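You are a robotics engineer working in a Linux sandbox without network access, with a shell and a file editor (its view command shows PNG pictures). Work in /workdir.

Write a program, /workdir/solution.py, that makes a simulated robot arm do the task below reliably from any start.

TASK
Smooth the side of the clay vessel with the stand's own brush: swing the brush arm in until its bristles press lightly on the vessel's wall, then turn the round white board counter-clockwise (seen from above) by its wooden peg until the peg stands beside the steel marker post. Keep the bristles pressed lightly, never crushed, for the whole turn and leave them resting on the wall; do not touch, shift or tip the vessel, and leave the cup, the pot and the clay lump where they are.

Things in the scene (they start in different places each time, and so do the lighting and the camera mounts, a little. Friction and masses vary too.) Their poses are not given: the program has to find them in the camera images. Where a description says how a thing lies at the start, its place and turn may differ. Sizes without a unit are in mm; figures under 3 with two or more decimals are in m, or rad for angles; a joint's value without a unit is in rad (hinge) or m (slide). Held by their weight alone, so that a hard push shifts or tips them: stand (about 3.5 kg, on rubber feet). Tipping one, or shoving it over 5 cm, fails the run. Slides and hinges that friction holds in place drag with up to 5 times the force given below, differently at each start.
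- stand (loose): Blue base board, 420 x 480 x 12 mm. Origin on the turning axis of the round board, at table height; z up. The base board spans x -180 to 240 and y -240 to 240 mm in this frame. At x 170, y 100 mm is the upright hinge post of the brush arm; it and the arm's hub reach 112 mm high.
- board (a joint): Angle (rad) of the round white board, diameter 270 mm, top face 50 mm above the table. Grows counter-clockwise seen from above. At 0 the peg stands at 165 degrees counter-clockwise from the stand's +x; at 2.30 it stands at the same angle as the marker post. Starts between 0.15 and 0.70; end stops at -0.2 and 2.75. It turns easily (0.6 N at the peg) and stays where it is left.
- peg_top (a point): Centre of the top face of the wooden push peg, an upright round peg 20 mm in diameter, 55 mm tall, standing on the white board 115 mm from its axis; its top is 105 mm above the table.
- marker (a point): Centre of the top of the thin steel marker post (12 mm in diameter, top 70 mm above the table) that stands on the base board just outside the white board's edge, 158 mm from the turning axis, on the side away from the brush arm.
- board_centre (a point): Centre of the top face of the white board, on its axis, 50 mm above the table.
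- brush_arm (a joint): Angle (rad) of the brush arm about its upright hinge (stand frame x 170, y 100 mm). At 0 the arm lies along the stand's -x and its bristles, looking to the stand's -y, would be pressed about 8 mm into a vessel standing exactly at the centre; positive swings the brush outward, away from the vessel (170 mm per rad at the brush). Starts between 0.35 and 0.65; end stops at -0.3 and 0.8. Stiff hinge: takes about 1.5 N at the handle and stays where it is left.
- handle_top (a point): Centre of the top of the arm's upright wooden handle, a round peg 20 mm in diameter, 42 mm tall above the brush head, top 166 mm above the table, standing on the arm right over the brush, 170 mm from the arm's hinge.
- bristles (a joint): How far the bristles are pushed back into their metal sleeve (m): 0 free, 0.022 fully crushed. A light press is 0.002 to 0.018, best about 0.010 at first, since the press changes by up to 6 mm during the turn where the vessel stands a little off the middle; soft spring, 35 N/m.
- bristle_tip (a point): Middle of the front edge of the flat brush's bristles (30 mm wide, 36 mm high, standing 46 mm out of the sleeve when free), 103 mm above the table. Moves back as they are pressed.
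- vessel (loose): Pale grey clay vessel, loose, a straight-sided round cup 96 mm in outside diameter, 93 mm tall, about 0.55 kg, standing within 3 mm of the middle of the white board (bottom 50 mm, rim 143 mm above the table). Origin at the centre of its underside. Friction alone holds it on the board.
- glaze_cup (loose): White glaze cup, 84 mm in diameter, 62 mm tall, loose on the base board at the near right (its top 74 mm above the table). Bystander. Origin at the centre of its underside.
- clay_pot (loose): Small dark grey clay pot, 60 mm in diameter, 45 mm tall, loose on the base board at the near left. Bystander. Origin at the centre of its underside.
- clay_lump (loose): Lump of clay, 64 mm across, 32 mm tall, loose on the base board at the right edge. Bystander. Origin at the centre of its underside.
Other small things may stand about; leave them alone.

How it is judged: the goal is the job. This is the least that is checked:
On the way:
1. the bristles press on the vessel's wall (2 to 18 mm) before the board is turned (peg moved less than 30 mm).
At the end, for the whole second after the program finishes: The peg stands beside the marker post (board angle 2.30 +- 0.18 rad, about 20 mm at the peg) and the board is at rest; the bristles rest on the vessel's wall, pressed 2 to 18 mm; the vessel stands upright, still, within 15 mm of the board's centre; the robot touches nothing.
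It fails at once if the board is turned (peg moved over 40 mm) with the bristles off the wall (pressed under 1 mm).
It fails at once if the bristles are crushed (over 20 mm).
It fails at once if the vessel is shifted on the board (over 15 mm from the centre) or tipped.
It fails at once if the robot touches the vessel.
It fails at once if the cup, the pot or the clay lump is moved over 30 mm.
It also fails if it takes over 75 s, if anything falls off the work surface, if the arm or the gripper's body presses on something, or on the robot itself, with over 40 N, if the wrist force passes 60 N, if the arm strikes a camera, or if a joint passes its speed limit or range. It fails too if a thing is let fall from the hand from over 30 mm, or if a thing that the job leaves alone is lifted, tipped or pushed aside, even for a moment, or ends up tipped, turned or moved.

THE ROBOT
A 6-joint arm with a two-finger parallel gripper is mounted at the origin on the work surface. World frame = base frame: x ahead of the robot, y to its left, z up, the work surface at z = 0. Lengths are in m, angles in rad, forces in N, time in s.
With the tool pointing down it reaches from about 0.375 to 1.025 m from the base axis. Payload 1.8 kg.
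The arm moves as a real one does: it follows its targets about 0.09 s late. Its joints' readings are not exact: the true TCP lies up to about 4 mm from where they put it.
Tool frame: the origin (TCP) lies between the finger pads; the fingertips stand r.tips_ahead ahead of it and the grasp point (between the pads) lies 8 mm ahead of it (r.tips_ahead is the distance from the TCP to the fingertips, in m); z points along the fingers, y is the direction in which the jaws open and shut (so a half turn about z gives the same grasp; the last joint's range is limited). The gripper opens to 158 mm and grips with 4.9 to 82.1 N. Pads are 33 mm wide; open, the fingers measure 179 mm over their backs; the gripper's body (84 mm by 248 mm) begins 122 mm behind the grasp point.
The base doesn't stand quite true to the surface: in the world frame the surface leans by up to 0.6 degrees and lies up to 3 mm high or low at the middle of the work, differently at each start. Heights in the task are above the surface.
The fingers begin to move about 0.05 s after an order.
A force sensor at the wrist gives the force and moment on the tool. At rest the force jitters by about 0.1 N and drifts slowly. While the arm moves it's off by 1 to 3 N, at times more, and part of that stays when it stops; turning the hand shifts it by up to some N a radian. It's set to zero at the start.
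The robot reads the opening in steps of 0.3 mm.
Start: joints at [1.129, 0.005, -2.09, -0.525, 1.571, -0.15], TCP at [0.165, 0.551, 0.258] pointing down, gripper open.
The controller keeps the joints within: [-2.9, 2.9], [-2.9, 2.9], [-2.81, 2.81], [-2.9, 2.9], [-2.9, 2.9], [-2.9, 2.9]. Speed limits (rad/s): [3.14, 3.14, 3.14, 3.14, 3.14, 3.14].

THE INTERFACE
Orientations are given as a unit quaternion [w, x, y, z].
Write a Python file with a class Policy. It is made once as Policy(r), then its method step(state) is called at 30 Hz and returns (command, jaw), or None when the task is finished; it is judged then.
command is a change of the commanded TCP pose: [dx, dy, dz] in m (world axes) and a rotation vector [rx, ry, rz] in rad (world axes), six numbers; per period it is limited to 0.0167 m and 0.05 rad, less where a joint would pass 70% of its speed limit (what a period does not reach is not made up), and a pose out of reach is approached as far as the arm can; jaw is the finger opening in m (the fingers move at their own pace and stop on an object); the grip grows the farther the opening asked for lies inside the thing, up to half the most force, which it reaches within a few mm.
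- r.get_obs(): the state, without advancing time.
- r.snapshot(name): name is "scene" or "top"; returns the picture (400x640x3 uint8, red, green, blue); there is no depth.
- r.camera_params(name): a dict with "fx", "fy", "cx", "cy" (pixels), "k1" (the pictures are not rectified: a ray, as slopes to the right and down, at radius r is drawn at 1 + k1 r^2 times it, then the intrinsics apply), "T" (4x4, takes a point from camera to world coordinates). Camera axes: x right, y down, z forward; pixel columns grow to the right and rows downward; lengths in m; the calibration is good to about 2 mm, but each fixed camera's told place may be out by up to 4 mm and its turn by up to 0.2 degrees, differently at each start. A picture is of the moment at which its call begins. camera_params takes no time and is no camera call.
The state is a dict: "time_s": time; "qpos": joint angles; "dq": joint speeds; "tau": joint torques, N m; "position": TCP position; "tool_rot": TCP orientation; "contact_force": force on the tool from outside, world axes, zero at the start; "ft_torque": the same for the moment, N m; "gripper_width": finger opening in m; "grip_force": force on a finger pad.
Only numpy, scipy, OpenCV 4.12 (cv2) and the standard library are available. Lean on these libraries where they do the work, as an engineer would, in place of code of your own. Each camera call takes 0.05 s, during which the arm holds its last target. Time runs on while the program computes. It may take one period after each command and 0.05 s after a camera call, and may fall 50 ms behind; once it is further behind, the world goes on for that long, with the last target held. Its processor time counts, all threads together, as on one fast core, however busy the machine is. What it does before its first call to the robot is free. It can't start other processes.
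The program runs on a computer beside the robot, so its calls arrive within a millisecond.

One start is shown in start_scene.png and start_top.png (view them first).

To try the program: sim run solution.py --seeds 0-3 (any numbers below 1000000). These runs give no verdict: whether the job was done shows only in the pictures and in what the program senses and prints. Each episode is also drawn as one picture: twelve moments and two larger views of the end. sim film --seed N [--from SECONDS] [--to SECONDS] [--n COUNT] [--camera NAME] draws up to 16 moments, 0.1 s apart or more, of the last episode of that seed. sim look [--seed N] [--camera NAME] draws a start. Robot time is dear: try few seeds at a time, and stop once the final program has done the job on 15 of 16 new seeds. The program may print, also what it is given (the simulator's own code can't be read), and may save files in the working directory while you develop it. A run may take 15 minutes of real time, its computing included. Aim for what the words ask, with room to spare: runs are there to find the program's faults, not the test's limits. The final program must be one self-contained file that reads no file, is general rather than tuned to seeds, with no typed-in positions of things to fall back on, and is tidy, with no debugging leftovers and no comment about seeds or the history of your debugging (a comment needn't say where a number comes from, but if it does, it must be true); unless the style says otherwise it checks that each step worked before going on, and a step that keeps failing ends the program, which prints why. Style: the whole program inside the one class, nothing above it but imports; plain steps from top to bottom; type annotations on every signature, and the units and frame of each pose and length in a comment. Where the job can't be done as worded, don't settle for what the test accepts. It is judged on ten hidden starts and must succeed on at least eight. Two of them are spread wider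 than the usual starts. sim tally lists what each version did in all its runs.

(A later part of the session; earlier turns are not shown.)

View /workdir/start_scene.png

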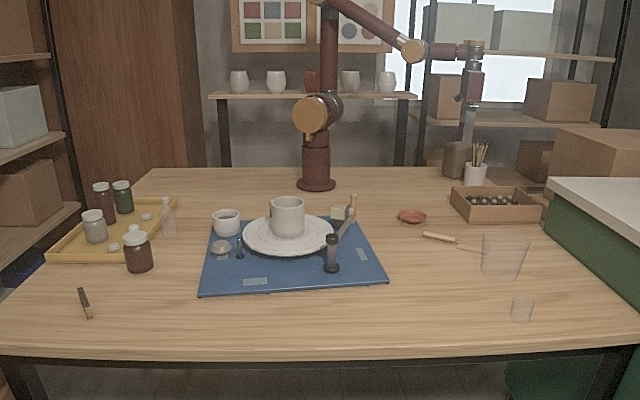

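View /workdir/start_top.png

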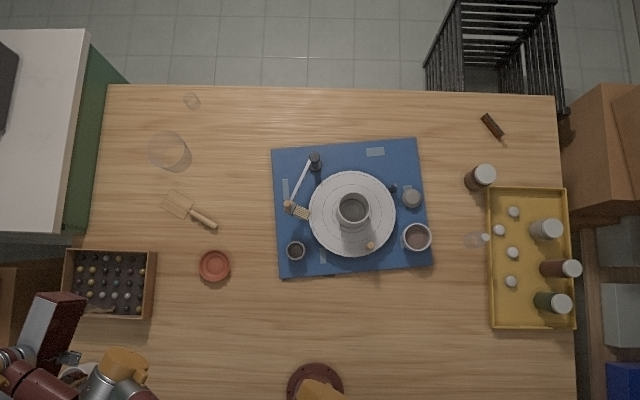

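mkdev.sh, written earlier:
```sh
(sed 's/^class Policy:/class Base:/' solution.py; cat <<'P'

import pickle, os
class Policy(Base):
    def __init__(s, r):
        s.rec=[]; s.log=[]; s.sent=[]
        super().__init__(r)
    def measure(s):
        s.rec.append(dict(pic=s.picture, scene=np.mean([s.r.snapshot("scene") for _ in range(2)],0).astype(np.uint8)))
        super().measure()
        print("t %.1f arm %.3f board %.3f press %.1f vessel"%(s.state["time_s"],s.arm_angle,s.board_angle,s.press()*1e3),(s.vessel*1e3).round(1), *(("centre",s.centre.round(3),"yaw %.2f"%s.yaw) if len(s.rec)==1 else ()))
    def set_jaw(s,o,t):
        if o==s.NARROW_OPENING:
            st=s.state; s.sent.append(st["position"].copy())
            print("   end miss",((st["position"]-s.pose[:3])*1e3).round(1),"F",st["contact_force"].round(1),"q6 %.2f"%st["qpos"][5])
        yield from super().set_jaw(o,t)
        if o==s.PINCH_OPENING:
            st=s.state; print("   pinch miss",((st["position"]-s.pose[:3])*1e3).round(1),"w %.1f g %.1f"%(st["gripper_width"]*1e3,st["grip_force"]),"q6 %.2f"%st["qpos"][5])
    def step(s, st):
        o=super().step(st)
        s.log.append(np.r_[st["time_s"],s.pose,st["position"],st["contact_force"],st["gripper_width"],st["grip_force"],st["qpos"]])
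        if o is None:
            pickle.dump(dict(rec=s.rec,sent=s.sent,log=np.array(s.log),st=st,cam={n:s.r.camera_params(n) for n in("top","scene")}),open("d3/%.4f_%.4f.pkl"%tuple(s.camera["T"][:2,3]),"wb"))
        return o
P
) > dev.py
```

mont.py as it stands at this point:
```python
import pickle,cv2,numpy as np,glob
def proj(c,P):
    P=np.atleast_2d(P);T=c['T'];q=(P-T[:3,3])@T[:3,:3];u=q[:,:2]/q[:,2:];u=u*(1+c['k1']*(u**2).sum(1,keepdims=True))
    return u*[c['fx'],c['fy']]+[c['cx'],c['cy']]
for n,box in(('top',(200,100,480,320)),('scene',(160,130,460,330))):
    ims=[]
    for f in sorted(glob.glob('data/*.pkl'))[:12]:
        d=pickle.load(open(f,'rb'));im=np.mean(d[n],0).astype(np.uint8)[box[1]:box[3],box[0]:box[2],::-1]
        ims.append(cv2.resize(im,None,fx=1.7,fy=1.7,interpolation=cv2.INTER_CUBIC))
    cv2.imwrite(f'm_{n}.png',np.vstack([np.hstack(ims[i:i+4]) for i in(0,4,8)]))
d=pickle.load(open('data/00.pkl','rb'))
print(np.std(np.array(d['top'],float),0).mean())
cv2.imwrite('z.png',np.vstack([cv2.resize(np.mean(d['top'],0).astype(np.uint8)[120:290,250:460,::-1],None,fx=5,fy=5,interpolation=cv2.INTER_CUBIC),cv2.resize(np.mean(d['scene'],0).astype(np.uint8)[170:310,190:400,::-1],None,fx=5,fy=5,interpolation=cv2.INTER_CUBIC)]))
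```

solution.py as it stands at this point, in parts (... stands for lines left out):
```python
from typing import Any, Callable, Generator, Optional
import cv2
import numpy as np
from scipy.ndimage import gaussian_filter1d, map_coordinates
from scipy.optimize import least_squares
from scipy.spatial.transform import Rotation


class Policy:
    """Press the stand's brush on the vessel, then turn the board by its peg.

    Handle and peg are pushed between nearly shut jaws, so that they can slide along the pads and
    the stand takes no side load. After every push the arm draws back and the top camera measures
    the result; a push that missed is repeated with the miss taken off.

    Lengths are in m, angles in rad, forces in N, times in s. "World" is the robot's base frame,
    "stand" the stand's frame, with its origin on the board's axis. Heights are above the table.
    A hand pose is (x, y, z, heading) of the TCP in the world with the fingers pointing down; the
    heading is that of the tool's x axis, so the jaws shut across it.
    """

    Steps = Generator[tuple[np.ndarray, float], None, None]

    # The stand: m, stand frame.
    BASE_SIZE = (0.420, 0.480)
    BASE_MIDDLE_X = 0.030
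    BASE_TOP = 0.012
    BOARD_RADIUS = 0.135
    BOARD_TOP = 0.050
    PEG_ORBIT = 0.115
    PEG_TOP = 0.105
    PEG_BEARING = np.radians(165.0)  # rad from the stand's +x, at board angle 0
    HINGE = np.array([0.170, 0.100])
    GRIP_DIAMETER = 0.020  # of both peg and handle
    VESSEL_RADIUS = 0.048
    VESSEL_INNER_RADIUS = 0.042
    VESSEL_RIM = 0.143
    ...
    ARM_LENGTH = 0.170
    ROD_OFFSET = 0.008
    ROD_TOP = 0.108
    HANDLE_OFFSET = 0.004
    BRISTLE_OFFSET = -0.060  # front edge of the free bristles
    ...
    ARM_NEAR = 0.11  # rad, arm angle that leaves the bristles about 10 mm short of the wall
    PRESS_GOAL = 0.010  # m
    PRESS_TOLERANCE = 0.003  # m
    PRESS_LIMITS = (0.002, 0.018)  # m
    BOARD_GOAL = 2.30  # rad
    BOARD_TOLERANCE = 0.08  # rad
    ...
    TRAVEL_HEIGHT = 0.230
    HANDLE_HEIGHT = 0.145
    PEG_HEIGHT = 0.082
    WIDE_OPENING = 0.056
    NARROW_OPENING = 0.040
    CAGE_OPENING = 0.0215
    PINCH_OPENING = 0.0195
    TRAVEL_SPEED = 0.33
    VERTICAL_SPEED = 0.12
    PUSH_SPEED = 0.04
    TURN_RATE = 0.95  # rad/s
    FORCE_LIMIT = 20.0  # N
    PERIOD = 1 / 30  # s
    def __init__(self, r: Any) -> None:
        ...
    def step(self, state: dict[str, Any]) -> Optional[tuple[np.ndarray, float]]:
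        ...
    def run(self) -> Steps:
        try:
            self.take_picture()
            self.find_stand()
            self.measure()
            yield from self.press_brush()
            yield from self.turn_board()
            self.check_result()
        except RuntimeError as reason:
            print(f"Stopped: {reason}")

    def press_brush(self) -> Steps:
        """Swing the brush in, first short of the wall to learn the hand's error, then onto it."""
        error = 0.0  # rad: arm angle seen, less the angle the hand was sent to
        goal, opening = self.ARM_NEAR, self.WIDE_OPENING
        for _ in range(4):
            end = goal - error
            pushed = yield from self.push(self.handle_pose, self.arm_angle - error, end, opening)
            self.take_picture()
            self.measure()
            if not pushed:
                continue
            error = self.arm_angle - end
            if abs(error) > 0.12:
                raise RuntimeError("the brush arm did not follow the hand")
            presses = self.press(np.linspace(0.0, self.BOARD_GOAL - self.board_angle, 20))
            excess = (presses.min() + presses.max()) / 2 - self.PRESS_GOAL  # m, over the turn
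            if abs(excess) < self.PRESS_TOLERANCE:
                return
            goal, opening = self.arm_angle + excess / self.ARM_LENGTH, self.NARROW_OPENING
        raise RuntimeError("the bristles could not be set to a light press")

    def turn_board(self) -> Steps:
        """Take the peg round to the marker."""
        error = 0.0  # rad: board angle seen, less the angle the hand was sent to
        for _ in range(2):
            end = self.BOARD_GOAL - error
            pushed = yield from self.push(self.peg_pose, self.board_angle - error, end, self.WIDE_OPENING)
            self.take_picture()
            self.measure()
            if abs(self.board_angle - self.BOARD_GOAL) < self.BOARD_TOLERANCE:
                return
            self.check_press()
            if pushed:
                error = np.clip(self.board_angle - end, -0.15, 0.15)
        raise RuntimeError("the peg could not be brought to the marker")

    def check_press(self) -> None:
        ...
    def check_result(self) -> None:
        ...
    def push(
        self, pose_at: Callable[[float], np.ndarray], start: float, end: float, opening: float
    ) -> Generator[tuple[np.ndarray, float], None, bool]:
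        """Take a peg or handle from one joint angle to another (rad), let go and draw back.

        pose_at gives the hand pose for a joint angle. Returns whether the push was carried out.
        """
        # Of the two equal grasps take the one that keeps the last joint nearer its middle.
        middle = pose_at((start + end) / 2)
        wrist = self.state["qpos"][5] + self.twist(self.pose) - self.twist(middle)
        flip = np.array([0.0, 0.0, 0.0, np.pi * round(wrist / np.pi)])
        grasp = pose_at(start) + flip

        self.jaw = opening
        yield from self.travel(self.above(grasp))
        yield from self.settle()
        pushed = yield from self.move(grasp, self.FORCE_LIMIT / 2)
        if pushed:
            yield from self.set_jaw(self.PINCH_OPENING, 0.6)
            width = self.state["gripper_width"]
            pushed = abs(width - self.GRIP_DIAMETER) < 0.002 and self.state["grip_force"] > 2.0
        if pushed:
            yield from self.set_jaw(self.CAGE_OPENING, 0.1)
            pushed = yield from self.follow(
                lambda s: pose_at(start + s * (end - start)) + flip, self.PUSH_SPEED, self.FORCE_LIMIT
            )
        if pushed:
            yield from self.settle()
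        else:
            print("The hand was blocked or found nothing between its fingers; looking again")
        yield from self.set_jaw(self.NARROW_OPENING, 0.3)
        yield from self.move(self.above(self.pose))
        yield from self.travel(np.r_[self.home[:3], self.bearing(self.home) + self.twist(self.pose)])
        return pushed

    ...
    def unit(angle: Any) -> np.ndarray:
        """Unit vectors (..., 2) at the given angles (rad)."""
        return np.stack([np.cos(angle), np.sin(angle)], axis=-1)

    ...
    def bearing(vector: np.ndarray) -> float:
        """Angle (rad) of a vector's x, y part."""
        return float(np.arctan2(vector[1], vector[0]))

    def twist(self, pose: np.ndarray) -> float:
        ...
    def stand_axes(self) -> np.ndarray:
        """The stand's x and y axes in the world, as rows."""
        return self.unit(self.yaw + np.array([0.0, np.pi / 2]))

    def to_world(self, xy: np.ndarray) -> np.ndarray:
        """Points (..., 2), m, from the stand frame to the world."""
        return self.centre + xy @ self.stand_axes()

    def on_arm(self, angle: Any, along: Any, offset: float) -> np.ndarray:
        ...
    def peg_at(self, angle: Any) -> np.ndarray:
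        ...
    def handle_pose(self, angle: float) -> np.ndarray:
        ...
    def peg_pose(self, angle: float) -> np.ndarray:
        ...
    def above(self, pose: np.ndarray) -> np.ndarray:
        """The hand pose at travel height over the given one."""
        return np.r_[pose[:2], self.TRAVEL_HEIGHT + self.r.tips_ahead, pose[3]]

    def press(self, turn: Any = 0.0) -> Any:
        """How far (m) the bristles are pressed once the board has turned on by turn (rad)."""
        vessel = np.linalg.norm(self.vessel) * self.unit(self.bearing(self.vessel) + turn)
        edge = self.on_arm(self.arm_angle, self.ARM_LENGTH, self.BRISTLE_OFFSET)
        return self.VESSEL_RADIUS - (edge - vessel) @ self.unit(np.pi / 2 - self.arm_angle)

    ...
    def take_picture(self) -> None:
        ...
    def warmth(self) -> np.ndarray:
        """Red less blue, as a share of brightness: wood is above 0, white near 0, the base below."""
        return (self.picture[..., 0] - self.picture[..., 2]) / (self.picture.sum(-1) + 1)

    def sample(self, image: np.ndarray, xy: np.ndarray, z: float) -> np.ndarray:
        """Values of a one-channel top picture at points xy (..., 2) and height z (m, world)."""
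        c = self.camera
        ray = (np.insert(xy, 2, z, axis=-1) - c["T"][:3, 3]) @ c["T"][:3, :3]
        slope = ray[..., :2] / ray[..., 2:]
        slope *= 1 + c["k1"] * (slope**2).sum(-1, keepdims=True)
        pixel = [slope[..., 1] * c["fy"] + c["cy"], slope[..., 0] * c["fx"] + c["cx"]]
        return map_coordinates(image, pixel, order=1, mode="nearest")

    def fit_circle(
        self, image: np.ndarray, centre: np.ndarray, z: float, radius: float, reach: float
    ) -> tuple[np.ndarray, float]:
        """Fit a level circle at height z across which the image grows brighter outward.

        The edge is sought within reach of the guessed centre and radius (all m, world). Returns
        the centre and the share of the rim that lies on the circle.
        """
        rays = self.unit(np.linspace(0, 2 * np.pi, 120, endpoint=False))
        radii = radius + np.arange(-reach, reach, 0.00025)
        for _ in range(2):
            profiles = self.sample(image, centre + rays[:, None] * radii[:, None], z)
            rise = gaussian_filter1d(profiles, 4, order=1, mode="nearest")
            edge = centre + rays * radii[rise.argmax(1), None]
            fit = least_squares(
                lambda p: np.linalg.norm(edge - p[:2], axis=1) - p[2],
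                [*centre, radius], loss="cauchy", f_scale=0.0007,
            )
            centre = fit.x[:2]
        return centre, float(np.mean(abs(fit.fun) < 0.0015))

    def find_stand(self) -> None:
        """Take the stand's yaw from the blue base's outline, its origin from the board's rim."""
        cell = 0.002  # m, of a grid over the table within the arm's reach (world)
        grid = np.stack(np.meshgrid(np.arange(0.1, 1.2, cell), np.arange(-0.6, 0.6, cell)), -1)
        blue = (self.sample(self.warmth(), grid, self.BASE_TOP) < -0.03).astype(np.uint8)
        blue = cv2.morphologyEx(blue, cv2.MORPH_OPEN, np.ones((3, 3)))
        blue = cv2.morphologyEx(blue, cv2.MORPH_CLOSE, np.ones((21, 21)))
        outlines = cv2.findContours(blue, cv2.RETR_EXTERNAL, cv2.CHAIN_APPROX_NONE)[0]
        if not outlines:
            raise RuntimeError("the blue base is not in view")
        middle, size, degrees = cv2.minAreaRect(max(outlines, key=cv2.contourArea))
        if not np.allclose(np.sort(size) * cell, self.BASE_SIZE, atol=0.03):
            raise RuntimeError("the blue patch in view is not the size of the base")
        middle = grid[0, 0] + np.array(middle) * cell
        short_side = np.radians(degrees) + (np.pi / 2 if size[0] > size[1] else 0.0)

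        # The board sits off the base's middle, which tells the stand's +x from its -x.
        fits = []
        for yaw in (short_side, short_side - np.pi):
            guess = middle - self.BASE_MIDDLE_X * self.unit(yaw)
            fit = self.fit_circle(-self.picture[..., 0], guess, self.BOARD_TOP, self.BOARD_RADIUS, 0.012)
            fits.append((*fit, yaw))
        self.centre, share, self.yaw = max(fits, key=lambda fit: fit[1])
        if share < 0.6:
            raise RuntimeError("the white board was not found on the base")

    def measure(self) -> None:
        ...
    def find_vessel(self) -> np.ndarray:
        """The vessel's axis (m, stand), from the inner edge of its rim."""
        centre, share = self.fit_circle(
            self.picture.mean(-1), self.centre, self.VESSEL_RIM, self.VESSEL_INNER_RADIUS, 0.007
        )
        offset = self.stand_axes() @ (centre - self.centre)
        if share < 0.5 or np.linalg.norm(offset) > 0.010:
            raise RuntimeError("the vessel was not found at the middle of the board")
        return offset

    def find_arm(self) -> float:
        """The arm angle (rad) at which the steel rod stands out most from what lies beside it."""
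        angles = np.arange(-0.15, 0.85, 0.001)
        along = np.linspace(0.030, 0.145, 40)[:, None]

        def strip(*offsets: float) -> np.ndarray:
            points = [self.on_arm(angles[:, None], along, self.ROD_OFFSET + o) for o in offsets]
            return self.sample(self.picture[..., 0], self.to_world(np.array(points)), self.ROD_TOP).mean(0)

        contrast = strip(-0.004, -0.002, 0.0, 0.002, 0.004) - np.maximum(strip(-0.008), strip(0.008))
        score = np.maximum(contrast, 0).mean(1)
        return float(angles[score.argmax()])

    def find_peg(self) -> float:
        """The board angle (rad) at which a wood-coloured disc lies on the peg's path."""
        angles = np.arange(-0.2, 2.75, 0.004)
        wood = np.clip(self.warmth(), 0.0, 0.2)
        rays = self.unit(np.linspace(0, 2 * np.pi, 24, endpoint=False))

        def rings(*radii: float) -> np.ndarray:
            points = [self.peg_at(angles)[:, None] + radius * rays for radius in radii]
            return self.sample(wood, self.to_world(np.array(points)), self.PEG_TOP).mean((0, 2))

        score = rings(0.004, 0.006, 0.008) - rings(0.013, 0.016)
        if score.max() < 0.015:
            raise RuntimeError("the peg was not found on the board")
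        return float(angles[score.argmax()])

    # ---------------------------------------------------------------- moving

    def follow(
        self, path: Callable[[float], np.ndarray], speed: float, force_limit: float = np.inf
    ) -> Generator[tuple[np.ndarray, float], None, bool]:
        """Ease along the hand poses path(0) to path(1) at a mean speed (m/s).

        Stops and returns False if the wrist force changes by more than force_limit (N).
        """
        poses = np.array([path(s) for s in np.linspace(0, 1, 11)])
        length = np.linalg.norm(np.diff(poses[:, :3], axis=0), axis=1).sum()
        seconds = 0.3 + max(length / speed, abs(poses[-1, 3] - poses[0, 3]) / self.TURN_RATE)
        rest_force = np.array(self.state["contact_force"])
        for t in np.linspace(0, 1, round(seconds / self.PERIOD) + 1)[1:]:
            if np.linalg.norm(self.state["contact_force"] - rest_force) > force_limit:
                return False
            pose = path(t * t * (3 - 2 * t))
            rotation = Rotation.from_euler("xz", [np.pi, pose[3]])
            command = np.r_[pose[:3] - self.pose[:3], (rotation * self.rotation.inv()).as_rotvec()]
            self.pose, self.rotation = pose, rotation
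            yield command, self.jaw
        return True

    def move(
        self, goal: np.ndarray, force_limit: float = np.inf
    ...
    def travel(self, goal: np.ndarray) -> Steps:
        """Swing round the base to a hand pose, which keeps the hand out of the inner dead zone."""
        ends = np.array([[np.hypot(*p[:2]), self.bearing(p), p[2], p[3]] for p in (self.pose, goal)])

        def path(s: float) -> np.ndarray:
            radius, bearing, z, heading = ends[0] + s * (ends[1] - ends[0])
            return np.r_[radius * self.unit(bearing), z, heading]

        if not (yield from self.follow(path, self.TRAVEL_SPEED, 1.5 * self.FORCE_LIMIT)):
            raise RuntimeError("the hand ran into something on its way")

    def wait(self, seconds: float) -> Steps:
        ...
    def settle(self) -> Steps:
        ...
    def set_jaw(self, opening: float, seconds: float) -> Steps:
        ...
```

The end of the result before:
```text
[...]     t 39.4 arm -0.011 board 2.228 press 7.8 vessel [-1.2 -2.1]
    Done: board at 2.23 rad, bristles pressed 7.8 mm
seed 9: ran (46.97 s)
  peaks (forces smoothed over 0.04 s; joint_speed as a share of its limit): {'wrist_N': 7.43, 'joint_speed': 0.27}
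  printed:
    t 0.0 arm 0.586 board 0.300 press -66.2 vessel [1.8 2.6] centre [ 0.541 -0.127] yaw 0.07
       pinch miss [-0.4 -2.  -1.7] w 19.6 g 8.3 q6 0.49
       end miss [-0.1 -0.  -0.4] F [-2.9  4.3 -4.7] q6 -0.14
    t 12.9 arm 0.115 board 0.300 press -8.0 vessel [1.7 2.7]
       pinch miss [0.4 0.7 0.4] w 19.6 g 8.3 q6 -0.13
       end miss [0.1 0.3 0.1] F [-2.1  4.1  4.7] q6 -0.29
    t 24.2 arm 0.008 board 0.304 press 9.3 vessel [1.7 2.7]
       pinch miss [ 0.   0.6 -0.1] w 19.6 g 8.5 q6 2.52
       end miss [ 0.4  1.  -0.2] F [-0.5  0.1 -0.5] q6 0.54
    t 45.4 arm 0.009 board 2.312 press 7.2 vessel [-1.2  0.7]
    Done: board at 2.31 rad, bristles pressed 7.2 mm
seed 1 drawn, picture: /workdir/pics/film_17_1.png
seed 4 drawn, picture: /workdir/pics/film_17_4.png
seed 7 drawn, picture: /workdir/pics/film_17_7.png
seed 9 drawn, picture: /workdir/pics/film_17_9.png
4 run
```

```bash
cd /workdir; cat > chk.py <<'E'
import pickle,glob,numpy as np,cv2,sys,os
from solution import Policy
from scipy.ndimage import gaussian_filter1d as gf, map_coordinates as mc
np.set_printoptions(precision=1,suppress=True,linewidth=200)
class R:
    tips_ahead=.019
    def __init__(s,d): s.d=d
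    def camera_params(s,n): return s.d['cam'][n]
    def get_obs(s): return s.d['st']
def samp(c,im,P):
    q=(P-c['T'][:3,3])@c['T'][:3,:3];u=q[...,:2]/q[...,2:];u=u*(1+c['k1']*(u**2).sum(-1,keepdims=True))
    return np.dstack([mc(im[...,k].astype(float),[u[...,1]*c['fy']+c['cy'],u[...,0]*c['fx']+c['cx']],order=1) for k in(2,1,0)])
tiles=[]
fs=sorted(glob.glob('d3/*.pkl'),key=os.path.getmtime)[int(sys.argv[1]):int(sys.argv[2])]
for f in fs:
    d=pickle.load(open(f,'rb'));p=Policy(R(d));p.picture=d['rec'][0]['pic'];p.find_stand();row=[];A=[]
    for r in d['rec'][1:]:
        p.picture=r['pic'];p.measure();A.append(p.arm_angle)
        if r is not d['rec'][1] and r is not d['rec'][-1]: continue
        a=p.arm_angle
        o,u=np.meshgrid(np.arange(-.08,.03,.00025),np.arange(.14,.20,.00025))
        G=p.to_world(p.on_arm(a,u[...,None],o[...,None]))
        im=samp(d['cam']['top'],r['pic'],np.insert(G,2,.122,axis=-1)).astype(np.uint8).copy()
        X=lambda o:int(round((o+.08)/.00025))
        for x in(-.014,-.06+max(p.press(),0)): cv2.line(im,(X(x),0),(X(x),70),(0,255,0),1)
        cv2.putText(im,'%.1f'%(p.press()*1e3),(5,20),0,.7,(0,0,255),2)
        o,z=np.meshgrid(np.arange(-.08,.03,.00025),np.arange(.175,.075,-.00025))
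        G=p.to_world(p.on_arm(a,.165,o[...,None]))
        im2=samp(d['cam']['scene'],r['scene'],np.dstack([G,z])).astype(np.uint8)
        row.append(np.vstack([im,im2]))
    s=d['sent'];print(p.centre*1e3,'rod delta %.1f encoder delta %.1f'%((A[0]-A[1])*170,(s[0]-s[1])[:2]@p.unit(p.yaw+np.pi/2-.05)*1e3))
    tiles.append(np.hstack(row))
while len(tiles)%2: tiles.append(tiles[0]*0)
cv2.imwrite('z.png',np.vstack([np.hstack(tiles[i:i+2]) for i in range(0,len(tiles),2)]))
E
python3 chk.py 0 4
python3 - <<'E'
import pickle,glob,numpy as np
np.set_printoptions(precision=1,suppress=True,linewidth=200)
for f in glob.glob('/workdir/d3/*.pkl'):
    d=pickle.load(open(f,'rb'));L=d['log']
    for k,s in enumerate(d['sent'][:2]):
        i=np.where((L[:,5:8]==s).all(1))[0][0]
        if np.linalg.norm(L[i,5:8]-L[i,1:4])>.002:
            print(f,k)
            for l in L[i-36:i+16:2]: print('%.2f'%l[0],(l[5:8]-L[i,1:4])*1e3,l[8:11],'%.1f %.1f'%(l[11]*1e3,l[12]))
E
```

View /workdir/z.png

```text
[567.8 102.2] rod delta 20.9 encoder delta 21.2
[588.  -96.6] rod delta 16.7 encoder delta 17.4
[556.9 -78.6] rod delta 26.2 encoder delta 25.5
[ 541.  -126.9] rod delta 18.2 encoder delta 18.8
/workdir/d3/0.3378_-0.0253.pkl 1
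20.05 [ 0.7 13.9 -2.1] [ 2.   5.1 -3.9] 21.6 2.9
20.12 [-0.1 11.9 -2.1] [ 1.9  6.  -4.8] 21.6 2.9
20.18 [-0.7 10.2 -2.1] [ 1.6  5.9 -3.6] 21.6 3.0
20.25 [-1.1  9.  -2.1] [ 1.2  6.2 -3.6] 21.6 3.0
20.32 [-1.3  8.3 -2.1] [ 1.   5.7 -3.7] 21.6 3.0
20.38 [-1.4  8.2 -2.1] [ 1.3  6.2 -4.1] 21.6 2.9
20.45 [-1.4  8.2 -2.1] [ 1.3  6.2 -3.9] 21.6 2.9
20.52 [-1.4  8.2 -2.1] [ 1.3  6.3 -4. ] 21.6 2.9
20.58 [-1.4  8.  -2.1] [ 0.   6.5 -2.9] 21.6 3.1
20.65 [-1.6  7.5 -2.1] [-1.4  7.4 -2.6] 21.6 3.2
20.72 [-1.8  6.9 -2.1] [-2.8  7.6 -2.4] 21.6 3.3
20.78 [-1.9  6.4 -2.2] [-4.3  8.4 -2. ] 21.6 3.4
20.85 [-1.9  5.7 -2.1] [-4.2  8.3 -2.3] 21.6 3.4
20.92 [-1.9  4.6 -2.1] [-4.4  8.  -2.3] 21.6 3.4
20.98 [-2.1  3.9 -2.1] [-4.9  8.6 -0.9] 21.6 3.4
21.05 [-2.  3. -2.] [-4.4  8.5 -2.5] 21.6 3.4
21.12 [-1.9  2.  -1.9] [-4.4  8.2 -3.2] 21.6 3.3
21.18 [-1.8  1.5 -1.8] [-4.2  8.5 -4. ] 21.6 3.3
21.25 [-1.7  0.9 -1.6] [-3.5  8.1 -4.9] 21.6 3.3
21.32 [-1.2  0.2 -1.2] [-1.6  7.2 -5.6] 22.2 3.0
21.38 [-0.1 -1.6 -0. ] [-0.6  4.  -3.6] 25.3 2.0
21.45 [ 1.1 -3.8  1.2] [-0.3  1.6 -2. ] 29.1 1.2
21.52 [ 2.5 -6.1  2.7] [-0.4  0.9 -1.1] 33.1 0.0
21.58 [ 4.  -7.6  4.2] [-0.4 -0.  -0.4] 37.2 0.0
21.65 [ 4.2 -7.8  4.8] [ 0.2  0.7 -0.8] 39.2 0.0
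21.72 [ 4.  -8.2  4.7] [-0.2  0.5 -1.2] 39.7 0.0
/workdir/d3/0.3402_-0.0140.pkl 0
6.98 [-1.2  6.2 -1.6] [-4.4  3.6  1.6] 21.6 1.9
7.05 [-1.4  4.3 -1.7] [-3.9  3.6  1.4] 21.6 1.9
7.12 [-1.5  2.9 -1.7] [-5.   4.3  2.1] 21.6 1.9
7.18 [-1.5  1.9 -1.7] [-4.8  3.7  1.2] 21.6 1.8
7.25 [-1.5  1.4 -1.7] [-4.7  3.4  1.7] 21.6 1.9
7.32 [-1.5  1.4 -1.7] [-4.7  3.5  1.7] 21.6 1.9
7.38 [-1.5  1.3 -1.7] [-4.6  3.6  1.6] 21.6 1.9
7.45 [-1.5  1.3 -1.7] [-4.5  3.6  1.6] 21.6 1.9
7.52 [-1.5  1.3 -1.7] [-4.6  3.6  1.6] 21.6 1.9
7.58 [-1.5  1.2 -1.7] [-5.   3.8  1.9] 21.6 1.9
7.65 [-1.5  0.7 -1.7] [-4.7  3.4  1.7] 21.6 1.9
7.72 [-1.5  0.6 -1.7] [-4.7  3.7  1.8] 21.6 1.9
7.78 [-1.5  0.4 -1.7] [-4.7  3.4  1.8] 21.6 1.9
7.85 [-1.6  0.2 -1.7] [-3.8  3.7 -0.1] 21.6 1.8
7.92 [-1.6  0.1 -1.6] [-4.6  3.4 -1.4] 21.6 1.8
7.98 [-1.3  0.  -1.4] [-3.5  3.5 -3.3] 21.6 1.7
8.05 [ 0.2 -0.3  0. ] [-3.3  3.7 -3.8] 21.6 1.7
8.12 [ 1.8 -0.4  1.6] [-2.1  3.6 -2.9] 21.6 1.7
8.18 [ 2.4 -0.7  2.3] [-2.1  3.4 -3.3] 21.6 1.7
8.25 [ 2.4 -1.2  2.4] [-2.4  2.6 -3. ] 22.2 1.5
8.32 [ 3.  -2.6  3.1] [-1.8 -0.2 -0.5] 25.1 0.7
8.38 [ 3.9 -3.3  4.1] [-0.8 -0.6  0.6] 29.1 0.0
8.45 [ 4.1 -3.   4.3] [-0.6  0.5 -0.2] 33.1 0.0
8.52 [ 4.  -3.3  4.1] [-1.1 -0.2 -0.4] 37.2 0.0
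8.58 [ 4.1 -2.9  4.3] [-0.8  0.3 -0.4] 39.2 0.0
8.65 [ 4.1 -2.6  4.3] [-0.9  0.1 -0.2] 39.7 0.0
```

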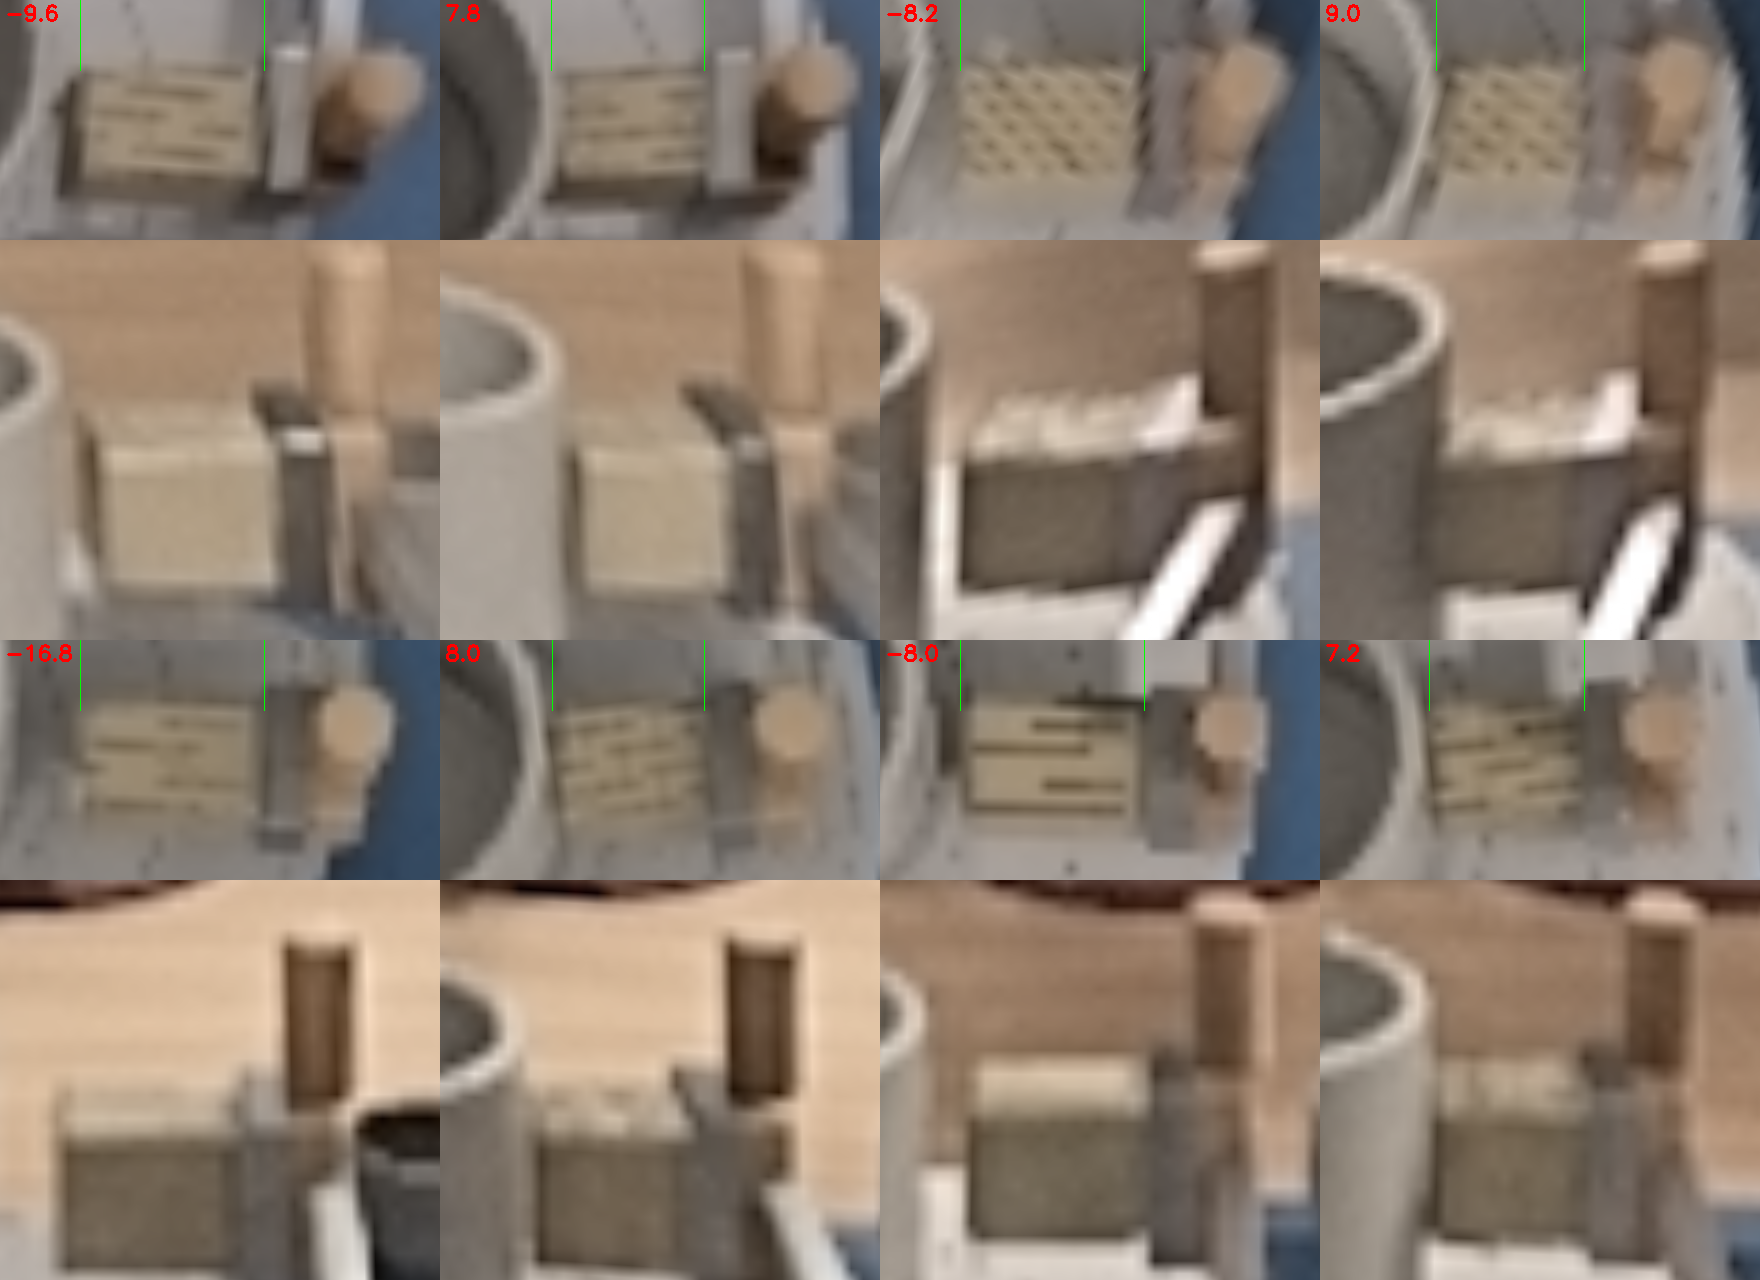

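```bash
cd /workdir; cat > solution.py <<'E'
from typing import Any, Callable, Generator, Optional

import cv2
import numpy as np
from scipy.ndimage import gaussian_filter1d, map_coordinates
from scipy.optimize import least_squares
from scipy.spatial.transform import Rotation


class Policy:
    """Press the stand's brush on the vessel, then turn the board by its peg.

    Handle and peg are pushed between nearly shut jaws, so that they can slide along the pads
    rather than strain the stand. After every push the arm draws back and the top camera measures
    the result; a push that missed is repeated with the miss taken off.

    Lengths are in m, angles in rad, forces in N, times in s. "World" is the robot's base frame,
    "stand" the stand's frame, with its origin on the board's axis. A hand pose is
    (x, y, z, heading) of the TCP in the world with the fingers pointing down; the heading is that
    of the tool's x axis, and the jaws shut at right angles to it.
    """

    Steps = Generator[tuple[np.ndarray, float], None, None]  # yields (command, jaw) each period
    Attempt = Generator[tuple[np.ndarray, float], None, bool]  # the same; returns if it worked

    # The stand: m, stand frame, heights above the table.
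    BASE_SIZE = (0.420, 0.480)
    BASE_MIDDLE_X = 0.030
    BASE_TOP = 0.012
    BOARD_RADIUS = 0.135
    BOARD_TOP = 0.050
    PEG_ORBIT = 0.115
    PEG_TOP = 0.105
    PEG_BEARING = np.radians(165.0)  # rad from the stand's +x, at board angle 0
    HINGE = np.array([0.170, 0.100])
    ROD_TOP = 0.108
    GRIP_DIAMETER = 0.020  # of both peg and handle
    VESSEL_RADIUS = 0.048
    VESSEL_INNER_RADIUS = 0.042
    VESSEL_RIM = 0.143

    # The brush arm: m, arm frame; offsets are sideways from its axis, positive away from the vessel.
    ARM_LENGTH = 0.170
    ROD_OFFSET = 0.008
    HANDLE_OFFSET = 0.004
    BRISTLE_OFFSET = -0.060  # front edge of the free bristles

    # The job.
    ARM_NEAR = 0.11  # rad, arm angle that leaves the bristles about 10 mm short of the wall
    PRESS_GOAL = 0.010  # m
    PRESS_TOLERANCE = 0.0025  # m
    PRESS_LIMITS = (0.002, 0.018)  # m
    BOARD_GOAL = 2.30  # rad
    BOARD_TOLERANCE = 0.07  # rad

    # Fingertip heights: m, world.
    TRAVEL_HEIGHT = 0.230
    HANDLE_HEIGHT = 0.145
    PEG_HEIGHT = 0.082

    # Finger openings: m.
    WIDE_OPENING = 0.056
    NARROW_OPENING = 0.040
    CAGE_OPENING = 0.0215
    PINCH_OPENING = 0.0195

    # Motion.
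    LOOK_POSITION = (0.330, 0.440)  # m, world x, y: the hand is out of the top camera's way here
    TRAVEL_SPEED = 0.33  # m/s, mean over a move
    VERTICAL_SPEED = 0.12  # m/s, mean
    PUSH_SPEED = 0.04  # m/s, mean
    TURN_RATE = 0.95  # rad/s, mean
    LANDING_FORCE = 10.0  # N, change that stops a descent
    BLOCKING_FORCE = 25.0  # N, change that stops any other move
    PERIOD = 1 / 30  # s

    def __init__(self, r: Any) -> None:
        self.r = r
        self.camera = r.camera_params("top")
        self.state = r.get_obs()
        self.rotation = Rotation.from_quat(self.state["tool_rot"], scalar_first=True)  # commanded
        tool_x = self.rotation.apply([1.0, 0.0, 0.0])
        self.pose = np.r_[self.state["position"], self.bearing(tool_x)]  # commanded hand pose
        self.jaw = self.WIDE_OPENING  # m, commanded
        self.picture = np.zeros((0, 0, 3), np.float32)  # latest top picture
        self.centre = np.zeros(2)  # m, world: the board's axis
        self.yaw = 0.0  # rad, world: the stand's +x
        self.vessel = np.zeros(2)  # m, stand: the vessel's axis
        self.arm_angle = 0.0  # rad
        self.board_angle = 0.0  # rad
        self.steps = self.run()

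    def step(self, state: dict[str, Any]) -> Optional[tuple[np.ndarray, float]]:
        self.state = state
        return next(self.steps, None)

    # ---------------------------------------------------------------- the job

    def run(self) -> Steps:
        try:
            self.take_picture()
            self.find_stand()
            self.measure()
            yield from self.press_brush()
            yield from self.turn_board()
            print(f"Done: board at {self.board_angle:.2f} rad, press {self.press() * 1e3:.1f} mm")
        except RuntimeError as reason:
            print(f"Stopped: {reason}")

    def press_brush(self) -> Steps:
        """Swing the brush in, first short of the wall to learn the hand's error, then onto it."""
        error = 0.0  # rad: arm angle seen, less the angle the hand was sent to
        goal, opening = self.ARM_NEAR, self.WIDE_OPENING
        for _ in range(4):
            start, end = self.arm_angle - error, goal - error
            pushed = yield from self.push(self.handle_pose, start, end, opening)
            self.take_picture()
            self.measure()
            if not pushed:
                continue
            error = self.arm_angle - end
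            if abs(error) > 0.12:
                raise RuntimeError("the brush arm did not follow the hand")

            # An off-centre vessel changes the press as it turns: centre that range on the goal.
            presses = self.press(np.linspace(0.0, self.BOARD_GOAL - self.board_angle, 20))  # m
            excess = (presses.min() + presses.max()) / 2 - self.PRESS_GOAL  # m
            if abs(excess) < self.PRESS_TOLERANCE:
                return
            goal, opening = self.arm_angle + excess / self.ARM_LENGTH, self.NARROW_OPENING
        raise RuntimeError("the bristles could not be set to a light press")

    def turn_board(self) -> Steps:
        """Take the peg round to the marker and see that the bristles still press lightly."""
        error = 0.0  # rad: board angle seen, less the angle the hand was sent to
        for _ in range(3):
            start, end = self.board_angle - error, self.BOARD_GOAL - error
            pushed = yield from self.push(self.peg_pose, start, end, self.WIDE_OPENING)
            self.take_picture()
            self.measure()
            if not self.PRESS_LIMITS[0] < self.press() < self.PRESS_LIMITS[1]:
                raise RuntimeError(f"the press has changed to {self.press() * 1e3:.1f} mm")
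            if abs(self.board_angle - self.BOARD_GOAL) < self.BOARD_TOLERANCE:
                return
            if pushed:
                error = float(np.clip(self.board_angle - end, -0.15, 0.15))
        raise RuntimeError("the peg could not be brought to the marker")

    def push(
        self, pose_at: Callable[[float], np.ndarray], start: float, end: float, opening: float
    ) -> Attempt:
        """Take the peg or handle from one joint angle to another (rad), let go and draw back.

        pose_at gives the hand pose for a joint angle; the hand comes down at the opening (m).
        """
        # Of the two equal grasps take the one that keeps the last joint nearer its middle.
        middle = pose_at((start + end) / 2)
        wrist = self.state["qpos"][5] + self.twist(self.pose) - self.twist(middle)  # rad
        flip = np.array([0.0, 0.0, 0.0, np.pi * round(wrist / np.pi)])

        def arc(s: float) -> np.ndarray:
            return pose_at(start + s * (end - start)) + flip

        self.jaw = opening
        yield from self.travel(self.above(arc(0.0)))
        yield from self.settle()
        worked = yield from self.move(arc(0.0), self.LANDING_FORCE)
        if worked:
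            worked = yield from self.cage()
            lead = np.zeros(3)  # m, world
            if worked:
                worked = yield from self.follow(arc, self.PUSH_SPEED, self.BLOCKING_FORCE)
            if worked:
                lead = yield from self.finish_push(arc(1.0)[:3] - arc(0.99)[:3])
            yield from self.set_jaw(self.NARROW_OPENING, 0.3, -lead)
        if not worked:
            print("The hand was blocked or found nothing between its fingers")

        if not (yield from self.move(self.above(self.pose), self.BLOCKING_FORCE)):
            raise RuntimeError("the hand is caught on something")
        heading = self.bearing(np.array(self.LOOK_POSITION)) + self.twist(self.pose)
        yield from self.travel(np.r_[self.LOOK_POSITION, self.pose[2], heading])
        return worked

    # ---------------------------------------------------------------- geometry

    @staticmethod
    def unit(angle: Any) -> np.ndarray:
        """Unit vectors (..., 2) at the given angles (rad)."""
        return np.stack([np.cos(angle), np.sin(angle)], axis=-1)

    @staticmethod
    def bearing(vector: np.ndarray) -> float:
        """Angle (rad) of a vector's x, y part."""
        return float(np.arctan2(vector[1], vector[0]))

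    def twist(self, pose: np.ndarray) -> float:
        """A hand pose's heading (rad) from the line through the base; the last joint sets it."""
        return pose[3] - self.bearing(pose)

    def stand_axes(self) -> np.ndarray:
        """The stand's x and y axes in the world, as rows."""
        return self.unit(self.yaw + np.array([0.0, np.pi / 2]))

    def to_world(self, xy: np.ndarray) -> np.ndarray:
        """Points (..., 2), m, from the stand frame to the world."""
        return self.centre + xy @ self.stand_axes()

    def on_arm(self, angle: Any, along: Any, offset: float) -> np.ndarray:
        """Point (m, stand) along and beside the brush arm's axis (m) at an arm angle (rad)."""
        return self.HINGE + along * self.unit(np.pi - angle) + offset * self.unit(np.pi / 2 - angle)

    def peg_at(self, angle: Any) -> np.ndarray:
        """The peg's axis (m, stand) at a board angle (rad)."""
        return self.PEG_ORBIT * self.unit(self.PEG_BEARING + angle)

    def handle_pose(self, angle: float) -> np.ndarray:
        """Hand pose on the handle at an arm angle (rad), the jaws shutting along its path."""
        xy = self.to_world(self.on_arm(angle, self.ARM_LENGTH, self.HANDLE_OFFSET))
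        return np.r_[xy, self.HANDLE_HEIGHT + self.r.tips_ahead, self.yaw - angle]

    def peg_pose(self, angle: float) -> np.ndarray:
        """Hand pose on the peg at a board angle (rad), the jaws shutting along its path."""
        xy = self.to_world(self.peg_at(angle))
        return np.r_[xy, self.PEG_HEIGHT + self.r.tips_ahead, self.yaw + self.PEG_BEARING + angle]

    def above(self, pose: np.ndarray) -> np.ndarray:
        """The hand pose at travel height over the given one."""
        return np.r_[pose[:2], self.TRAVEL_HEIGHT + self.r.tips_ahead, pose[3]]

    def press(self, turn: Any = 0.0) -> Any:
        """How far (m) the bristles are pressed once the board has turned on by turn (rad)."""
        vessel = np.linalg.norm(self.vessel) * self.unit(self.bearing(self.vessel) + turn)  # m, stand
        edge = self.on_arm(self.arm_angle, self.ARM_LENGTH, self.BRISTLE_OFFSET)  # m, stand
        return self.VESSEL_RADIUS - (edge - vessel) @ self.unit(np.pi / 2 - self.arm_angle)

    # ---------------------------------------------------------------- seeing

    def take_picture(self) -> None:
        self.picture = np.mean([self.r.snapshot("top") for _ in range(3)], axis=0, dtype=np.float32)

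    def warmth(self) -> np.ndarray:
        """Red less blue, as a share of brightness: wood is above 0, white near 0, the base below."""
        return (self.picture[..., 0] - self.picture[..., 2]) / (self.picture.sum(-1) + 1)

    def sample(self, image: np.ndarray, xy: np.ndarray, z: float) -> np.ndarray:
        """Values of a one-channel top picture at points xy (..., 2) and height z (m, world)."""
        c = self.camera
        ray = (np.insert(xy, 2, z, axis=-1) - c["T"][:3, 3]) @ c["T"][:3, :3]
        slope = ray[..., :2] / ray[..., 2:]
        slope *= 1 + c["k1"] * (slope**2).sum(-1, keepdims=True)
        pixel = [slope[..., 1] * c["fy"] + c["cy"], slope[..., 0] * c["fx"] + c["cx"]]
        return map_coordinates(image, pixel, order=1, mode="nearest")

    def fit_circle(
        self, image: np.ndarray, centre: np.ndarray, z: float, radius: float, reach: float
    ) -> tuple[np.ndarray, float]:
        """Fit a level circle at height z across which the image grows brighter outward.

        The edge is sought within reach of the guessed centre and radius (all m, world). Returns
        the centre and the share of the edge found that lies on the circle.
        """
        rays = self.unit(np.linspace(0, 2 * np.pi, 120, endpoint=False))
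        radii = radius + np.arange(-reach, reach, 0.00025)

        def misfit(circle: np.ndarray, points: np.ndarray) -> np.ndarray:
            return np.linalg.norm(points - circle[:2], axis=1) - circle[2]

        for _ in range(2):
            profiles = self.sample(image, centre + rays[:, None] * radii[:, None], z)
            rise = gaussian_filter1d(profiles, 4, order=1, mode="nearest")
            edge = centre + rays * radii[rise.argmax(1), None]
            fit = least_squares(misfit, [*centre, radius], loss="cauchy", f_scale=0.0007, args=(edge,))
            centre = fit.x[:2]
        return centre, float(np.mean(abs(fit.fun) < 0.0015))

    def find_base(self) -> tuple[np.ndarray, float]:
        """The blue base's middle (m, world) and the direction of its short sides (rad, world)."""
        cell = 0.002  # m, of a grid over the table in front of the robot (world)
        grid = np.stack(np.meshgrid(np.arange(0.1, 1.2, cell), np.arange(-0.6, 0.6, cell)), -1)
        warmth = self.sample(self.warmth(), grid, self.BASE_TOP)
        for threshold in (-0.03, -0.08, 0.02):
            blue = (warmth < threshold).astype(np.uint8)
            blue = cv2.morphologyEx(blue, cv2.MORPH_OPEN, np.ones((3, 3)))
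            blue = cv2.morphologyEx(blue, cv2.MORPH_CLOSE, np.ones((21, 21)))
            for outline in cv2.findContours(blue, cv2.RETR_EXTERNAL, cv2.CHAIN_APPROX_NONE)[0]:
                middle, size, degrees = cv2.minAreaRect(outline)
                if np.allclose(np.sort(size) * cell, self.BASE_SIZE, atol=0.02):
                    short_side = np.radians(degrees) + (np.pi / 2 if size[0] > size[1] else 0.0)
                    return grid[0, 0] + np.array(middle) * cell, short_side
        raise RuntimeError("the blue base was not found")

    def find_stand(self) -> None:
        """Take the stand's yaw from the base's outline and its origin from the board's rim."""
        middle, short_side = self.find_base()
        darkness = -self.picture[..., 0]

        # The board sits off the base's middle, which tells the stand's +x from its -x.
        best = 0.0
        for yaw in (short_side, short_side - np.pi):
            guess = middle - self.BASE_MIDDLE_X * self.unit(yaw)  # m, world
            centre, share = self.fit_circle(darkness, guess, self.BOARD_TOP, self.BOARD_RADIUS, 0.012)
            if share > best:
                best, self.centre, self.yaw = share, centre, yaw
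        if best < 0.6:
            raise RuntimeError("the white board was not found on the base")

    def measure(self) -> None:
        self.vessel = self.find_vessel()
        self.arm_angle = self.find_arm()
        self.board_angle = self.find_peg()

    def find_vessel(self) -> np.ndarray:
        """The vessel's axis (m, stand), from the inner edge of its rim."""
        centre, share = self.fit_circle(
            self.picture.mean(-1), self.centre, self.VESSEL_RIM, self.VESSEL_INNER_RADIUS, 0.007
        )
        offset = self.stand_axes() @ (centre - self.centre)
        if share < 0.5 or np.linalg.norm(offset) > 0.010:
            raise RuntimeError("the vessel was not found at the middle of the board")
        return offset

    def find_arm(self) -> float:
        """The arm angle (rad) at which the steel rod stands out most from what lies beside it."""
        angles = np.arange(-0.15, 0.85, 0.001)
        along = np.linspace(0.030, 0.145, 40)[:, None]  # m from the hinge

        def strip(*offsets: float) -> np.ndarray:
            """Mean redness at offsets (m) from the rod's middle, by angle and place along it."""
            points = [self.on_arm(angles[:, None], along, self.ROD_OFFSET + o) for o in offsets]
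            return self.sample(self.picture[..., 0], self.to_world(np.array(points)), self.ROD_TOP).mean(0)

        beside = np.maximum(strip(-0.008), strip(0.008))
        score = np.maximum(strip(-0.004, -0.002, 0.0, 0.002, 0.004) - beside, 0).mean(1)
        if score.max() < 8.0:
            raise RuntimeError("the brush arm was not found")
        return float(angles[score.argmax()])

    def find_peg(self) -> float:
        """The board angle (rad) at which a wood-coloured post stands on the peg's path."""
        angles = np.arange(-0.2, 2.75, 0.004)
        wood = np.clip(self.warmth(), 0.0, 0.2)
        rays = self.unit(np.linspace(0, 2 * np.pi, 24, endpoint=False))
        heights = np.linspace(self.BOARD_TOP, self.PEG_TOP, 4)[1:]  # m, world

        def rings(*radii: float) -> np.ndarray:
            """Mean wood colour at radii (m) from the peg's axis, by angle."""
            points = self.to_world(np.array([self.peg_at(angles)[:, None] + r * rays for r in radii]))
            return np.mean([self.sample(wood, points, z) for z in heights], axis=(0, 1, 3))

        score = rings(0.004, 0.008) - rings(0.014, 0.017)
        if score.max() < 0.012:
            raise RuntimeError("the peg was not found on the board")
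        return float(angles[score.argmax()])

    # ---------------------------------------------------------------- moving

    def follow(self, path: Callable[[float], np.ndarray], speed: float, force_limit: float) -> Attempt:
        """Ease along the hand poses path(0) to path(1) at a mean speed (m/s).

        Stops and fails if the wrist force changes by more than force_limit (N).
        """
        poses = np.array([path(s) for s in np.linspace(0, 1, 11)])
        length = np.linalg.norm(np.diff(poses[:, :3], axis=0), axis=1).sum()  # m
        seconds = 0.3 + max(length / speed, abs(poses[-1, 3] - poses[0, 3]) / self.TURN_RATE)
        rest_force = np.array(self.state["contact_force"])
        for t in np.linspace(0, 1, round(seconds / self.PERIOD) + 1)[1:]:
            if np.linalg.norm(self.state["contact_force"] - rest_force) > force_limit:
                return False
            pose = path(t * t * (3 - 2 * t))
            rotation = Rotation.from_euler("xz", [np.pi, pose[3]])
            command = np.r_[pose[:3] - self.pose[:3], (rotation * self.rotation.inv()).as_rotvec()]
            self.pose, self.rotation = pose, rotation
            yield command, self.jaw
        return True

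    def move(self, goal: np.ndarray, force_limit: float) -> Attempt:
        """Go straight down or up to a hand pose; fails on a change of force over force_limit (N)."""
        start = self.pose

        def line(s: float) -> np.ndarray:
            return start + s * (goal - start)

        return (yield from self.follow(line, self.VERTICAL_SPEED, force_limit))

    def travel(self, goal: np.ndarray) -> Steps:
        """Swing round the base to a hand pose; a straight line could pass too near the base."""
        ends = np.array([[np.hypot(*p[:2]), self.bearing(p), p[2], p[3]] for p in (self.pose, goal)])

        def swing(s: float) -> np.ndarray:
            radius, bearing, z, heading = ends[0] + s * (ends[1] - ends[0])
            return np.r_[radius * self.unit(bearing), z, heading]

        if not (yield from self.follow(swing, self.TRAVEL_SPEED, self.BLOCKING_FORCE)):
            raise RuntimeError("the hand ran into something on its way")

    def wait(self, seconds: float) -> Steps:
        for _ in range(round(seconds / self.PERIOD)):
            yield np.zeros(6), self.jaw

    def settle(self) -> Steps:
        """Trim the arm's target until the measured TCP is at the commanded hand pose."""
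        yield from self.wait(0.2)
        for _ in range(15):
            miss = self.pose[:3] - self.state["position"]  # m, world
            if np.linalg.norm(miss) < 0.0007:
                return
            yield np.r_[0.12 * np.clip(miss, -0.01, 0.01), np.zeros(3)], self.jaw

    def cage(self) -> Attempt:
        """Pinch lightly to feel that the peg or handle is between the pads, then leave it play."""
        yield from self.set_jaw(self.PINCH_OPENING, 0.6, np.zeros(3))
        width, force = self.state["gripper_width"], self.state["grip_force"]
        yield from self.set_jaw(self.CAGE_OPENING, 0.1, np.zeros(3))
        return abs(width - self.GRIP_DIAMETER) < 0.002 and force > 2.0

    def finish_push(self, direction: np.ndarray) -> Generator[tuple[np.ndarray, float], None, np.ndarray]:
        """Make up what the arm gives under load along a direction (world).

        Returns the lead (m, world) that this added to the arm's target.
        """
        direction = direction / np.linalg.norm(direction)
        lead = 0.0  # m
        yield from self.wait(0.2)
        for _ in range(45):
            short = (self.pose[:3] - self.state["position"]) @ direction  # m
            if short < 0.0003 or lead > 0.015:
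                break
            advance = min(0.0001 + 0.1 * short, 0.0006)  # m
            lead += advance
            yield np.r_[advance * direction, np.zeros(3)], self.jaw
        return lead * direction

    def set_jaw(self, opening: float, seconds: float, shift: np.ndarray) -> Steps:
        """Bring the fingers evenly to an opening (m) while the arm's target shifts (m, world)."""
        count = round(seconds / self.PERIOD)
        for jaw in np.linspace(self.jaw, opening, count + 1)[1:]:
            self.jaw = float(jaw)
            yield np.r_[shift / count, np.zeros(3)], self.jaw
        yield from self.wait(0.2)
E
sed -i 's/def set_jaw(s,o,t)/def set_jaw(s,o,t,sh)/; s/super().set_jaw(o,t)/super().set_jaw(o,t,sh)/; s/"F",st\["contact_force"\].round(1)/&,"lead %.1f"%(np.linalg.norm(sh)*1e3)/' mkdev.sh
python3 - <<'E'
s=open('mkdev.sh').read()
s=s.replace("        if o==s.PINCH_OPENING:","        if o==s.NARROW_OPENING: print('   released',((s.state['position']-s.pose[:3])*1e3).round(1))\n        if o==s.PINCH_OPENING:")
open('mkdev.sh','w').write(s)
E
sh mkdev.sh
cat > rob.py <<'E'
import pickle,glob,numpy as np,re,time
src=open('solution.py').read()
src=src.replace("        if score.max() <","        self.sc.append((score.max(),score[abs(angles-angles[score.argmax()])>.1*(1+2*(angles[0]<-.18))].max()))\n        if score.max() <").replace("        offset = self.stand_axes() @","        self.sc.append((share,0))\n        offset = self.stand_axes() @")
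exec(src)
np.set_printoptions(precision=3,suppress=True,linewidth=200)
class R:
    tips_ahead=.019
    def __init__(s,d): s.d=d
    def camera_params(s,n): return s.d['cam'][n]
    def get_obs(s): return s.d['st']
S=[];rng=np.random.default_rng(0);bad=0;W=[]
for f in sorted(glob.glob('data/*.pkl'))+sorted(glob.glob('d3/*.pkl')):
    d=pickle.load(open(f,'rb'));pics=[r['pic'] for r in d['rec']] if 'rec' in d else [np.mean(d['top'],0,dtype=np.float32)]
    ref=None
    for g in ([1,1,1],[.55,.55,.55],[1.35,1.35,1.35],[1.12,1,.85],[.88,1,1.14]):
        p=Policy(R(d));out=[]
        try:
            for i,x in enumerate(pics):
                p.sc=[];p.picture=np.clip(x*np.float32(g),0,255)
                if i==0:p.find_stand()
                p.measure();out.append([p.press()*1e3,p.board_angle])
                if ref is None:S.append(np.ravel(p.sc))
        except RuntimeError as e: print(f,g,i,e);continue
        out=np.array(out)
        if ref is None: ref=out; len(pics)>1 and print(out[:,1])
        else: W.append(abs(out-ref).max(0))
S=np.array(S);print('min',S.min(0),'max',S.max(0),'ratio',(S[:,3]/S[:,2]).max(),(S[:,5]/S[:,4]).max(),'worst change',np.max(W,0))
E
python3 rob.py
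```

```text
data/01.pkl [0.88, 1, 1.14] 0 the peg was not found on the board
data/05.pkl [0.88, 1, 1.14] 0 the peg was not found on the board
data/06.pkl [0.88, 1, 1.14] 0 the peg was not found on the board
data/08.pkl [0.88, 1, 1.14] 0 the peg was not found on the board
[0.3   0.304 0.304 2.26 ]
[0.528 0.524 0.524 2.28 ]
[0.568 0.568 0.568 2.324]
[0.312 0.312 0.316 2.34 ]
min [ 0.908  0.    34.22   0.812  0.049  0.003] max [ 1.     0.    93.241  5.178  0.093  0.007] ratio 0.13786534825272334 0.11250576241189535 worst change [1.021 0.028]
```

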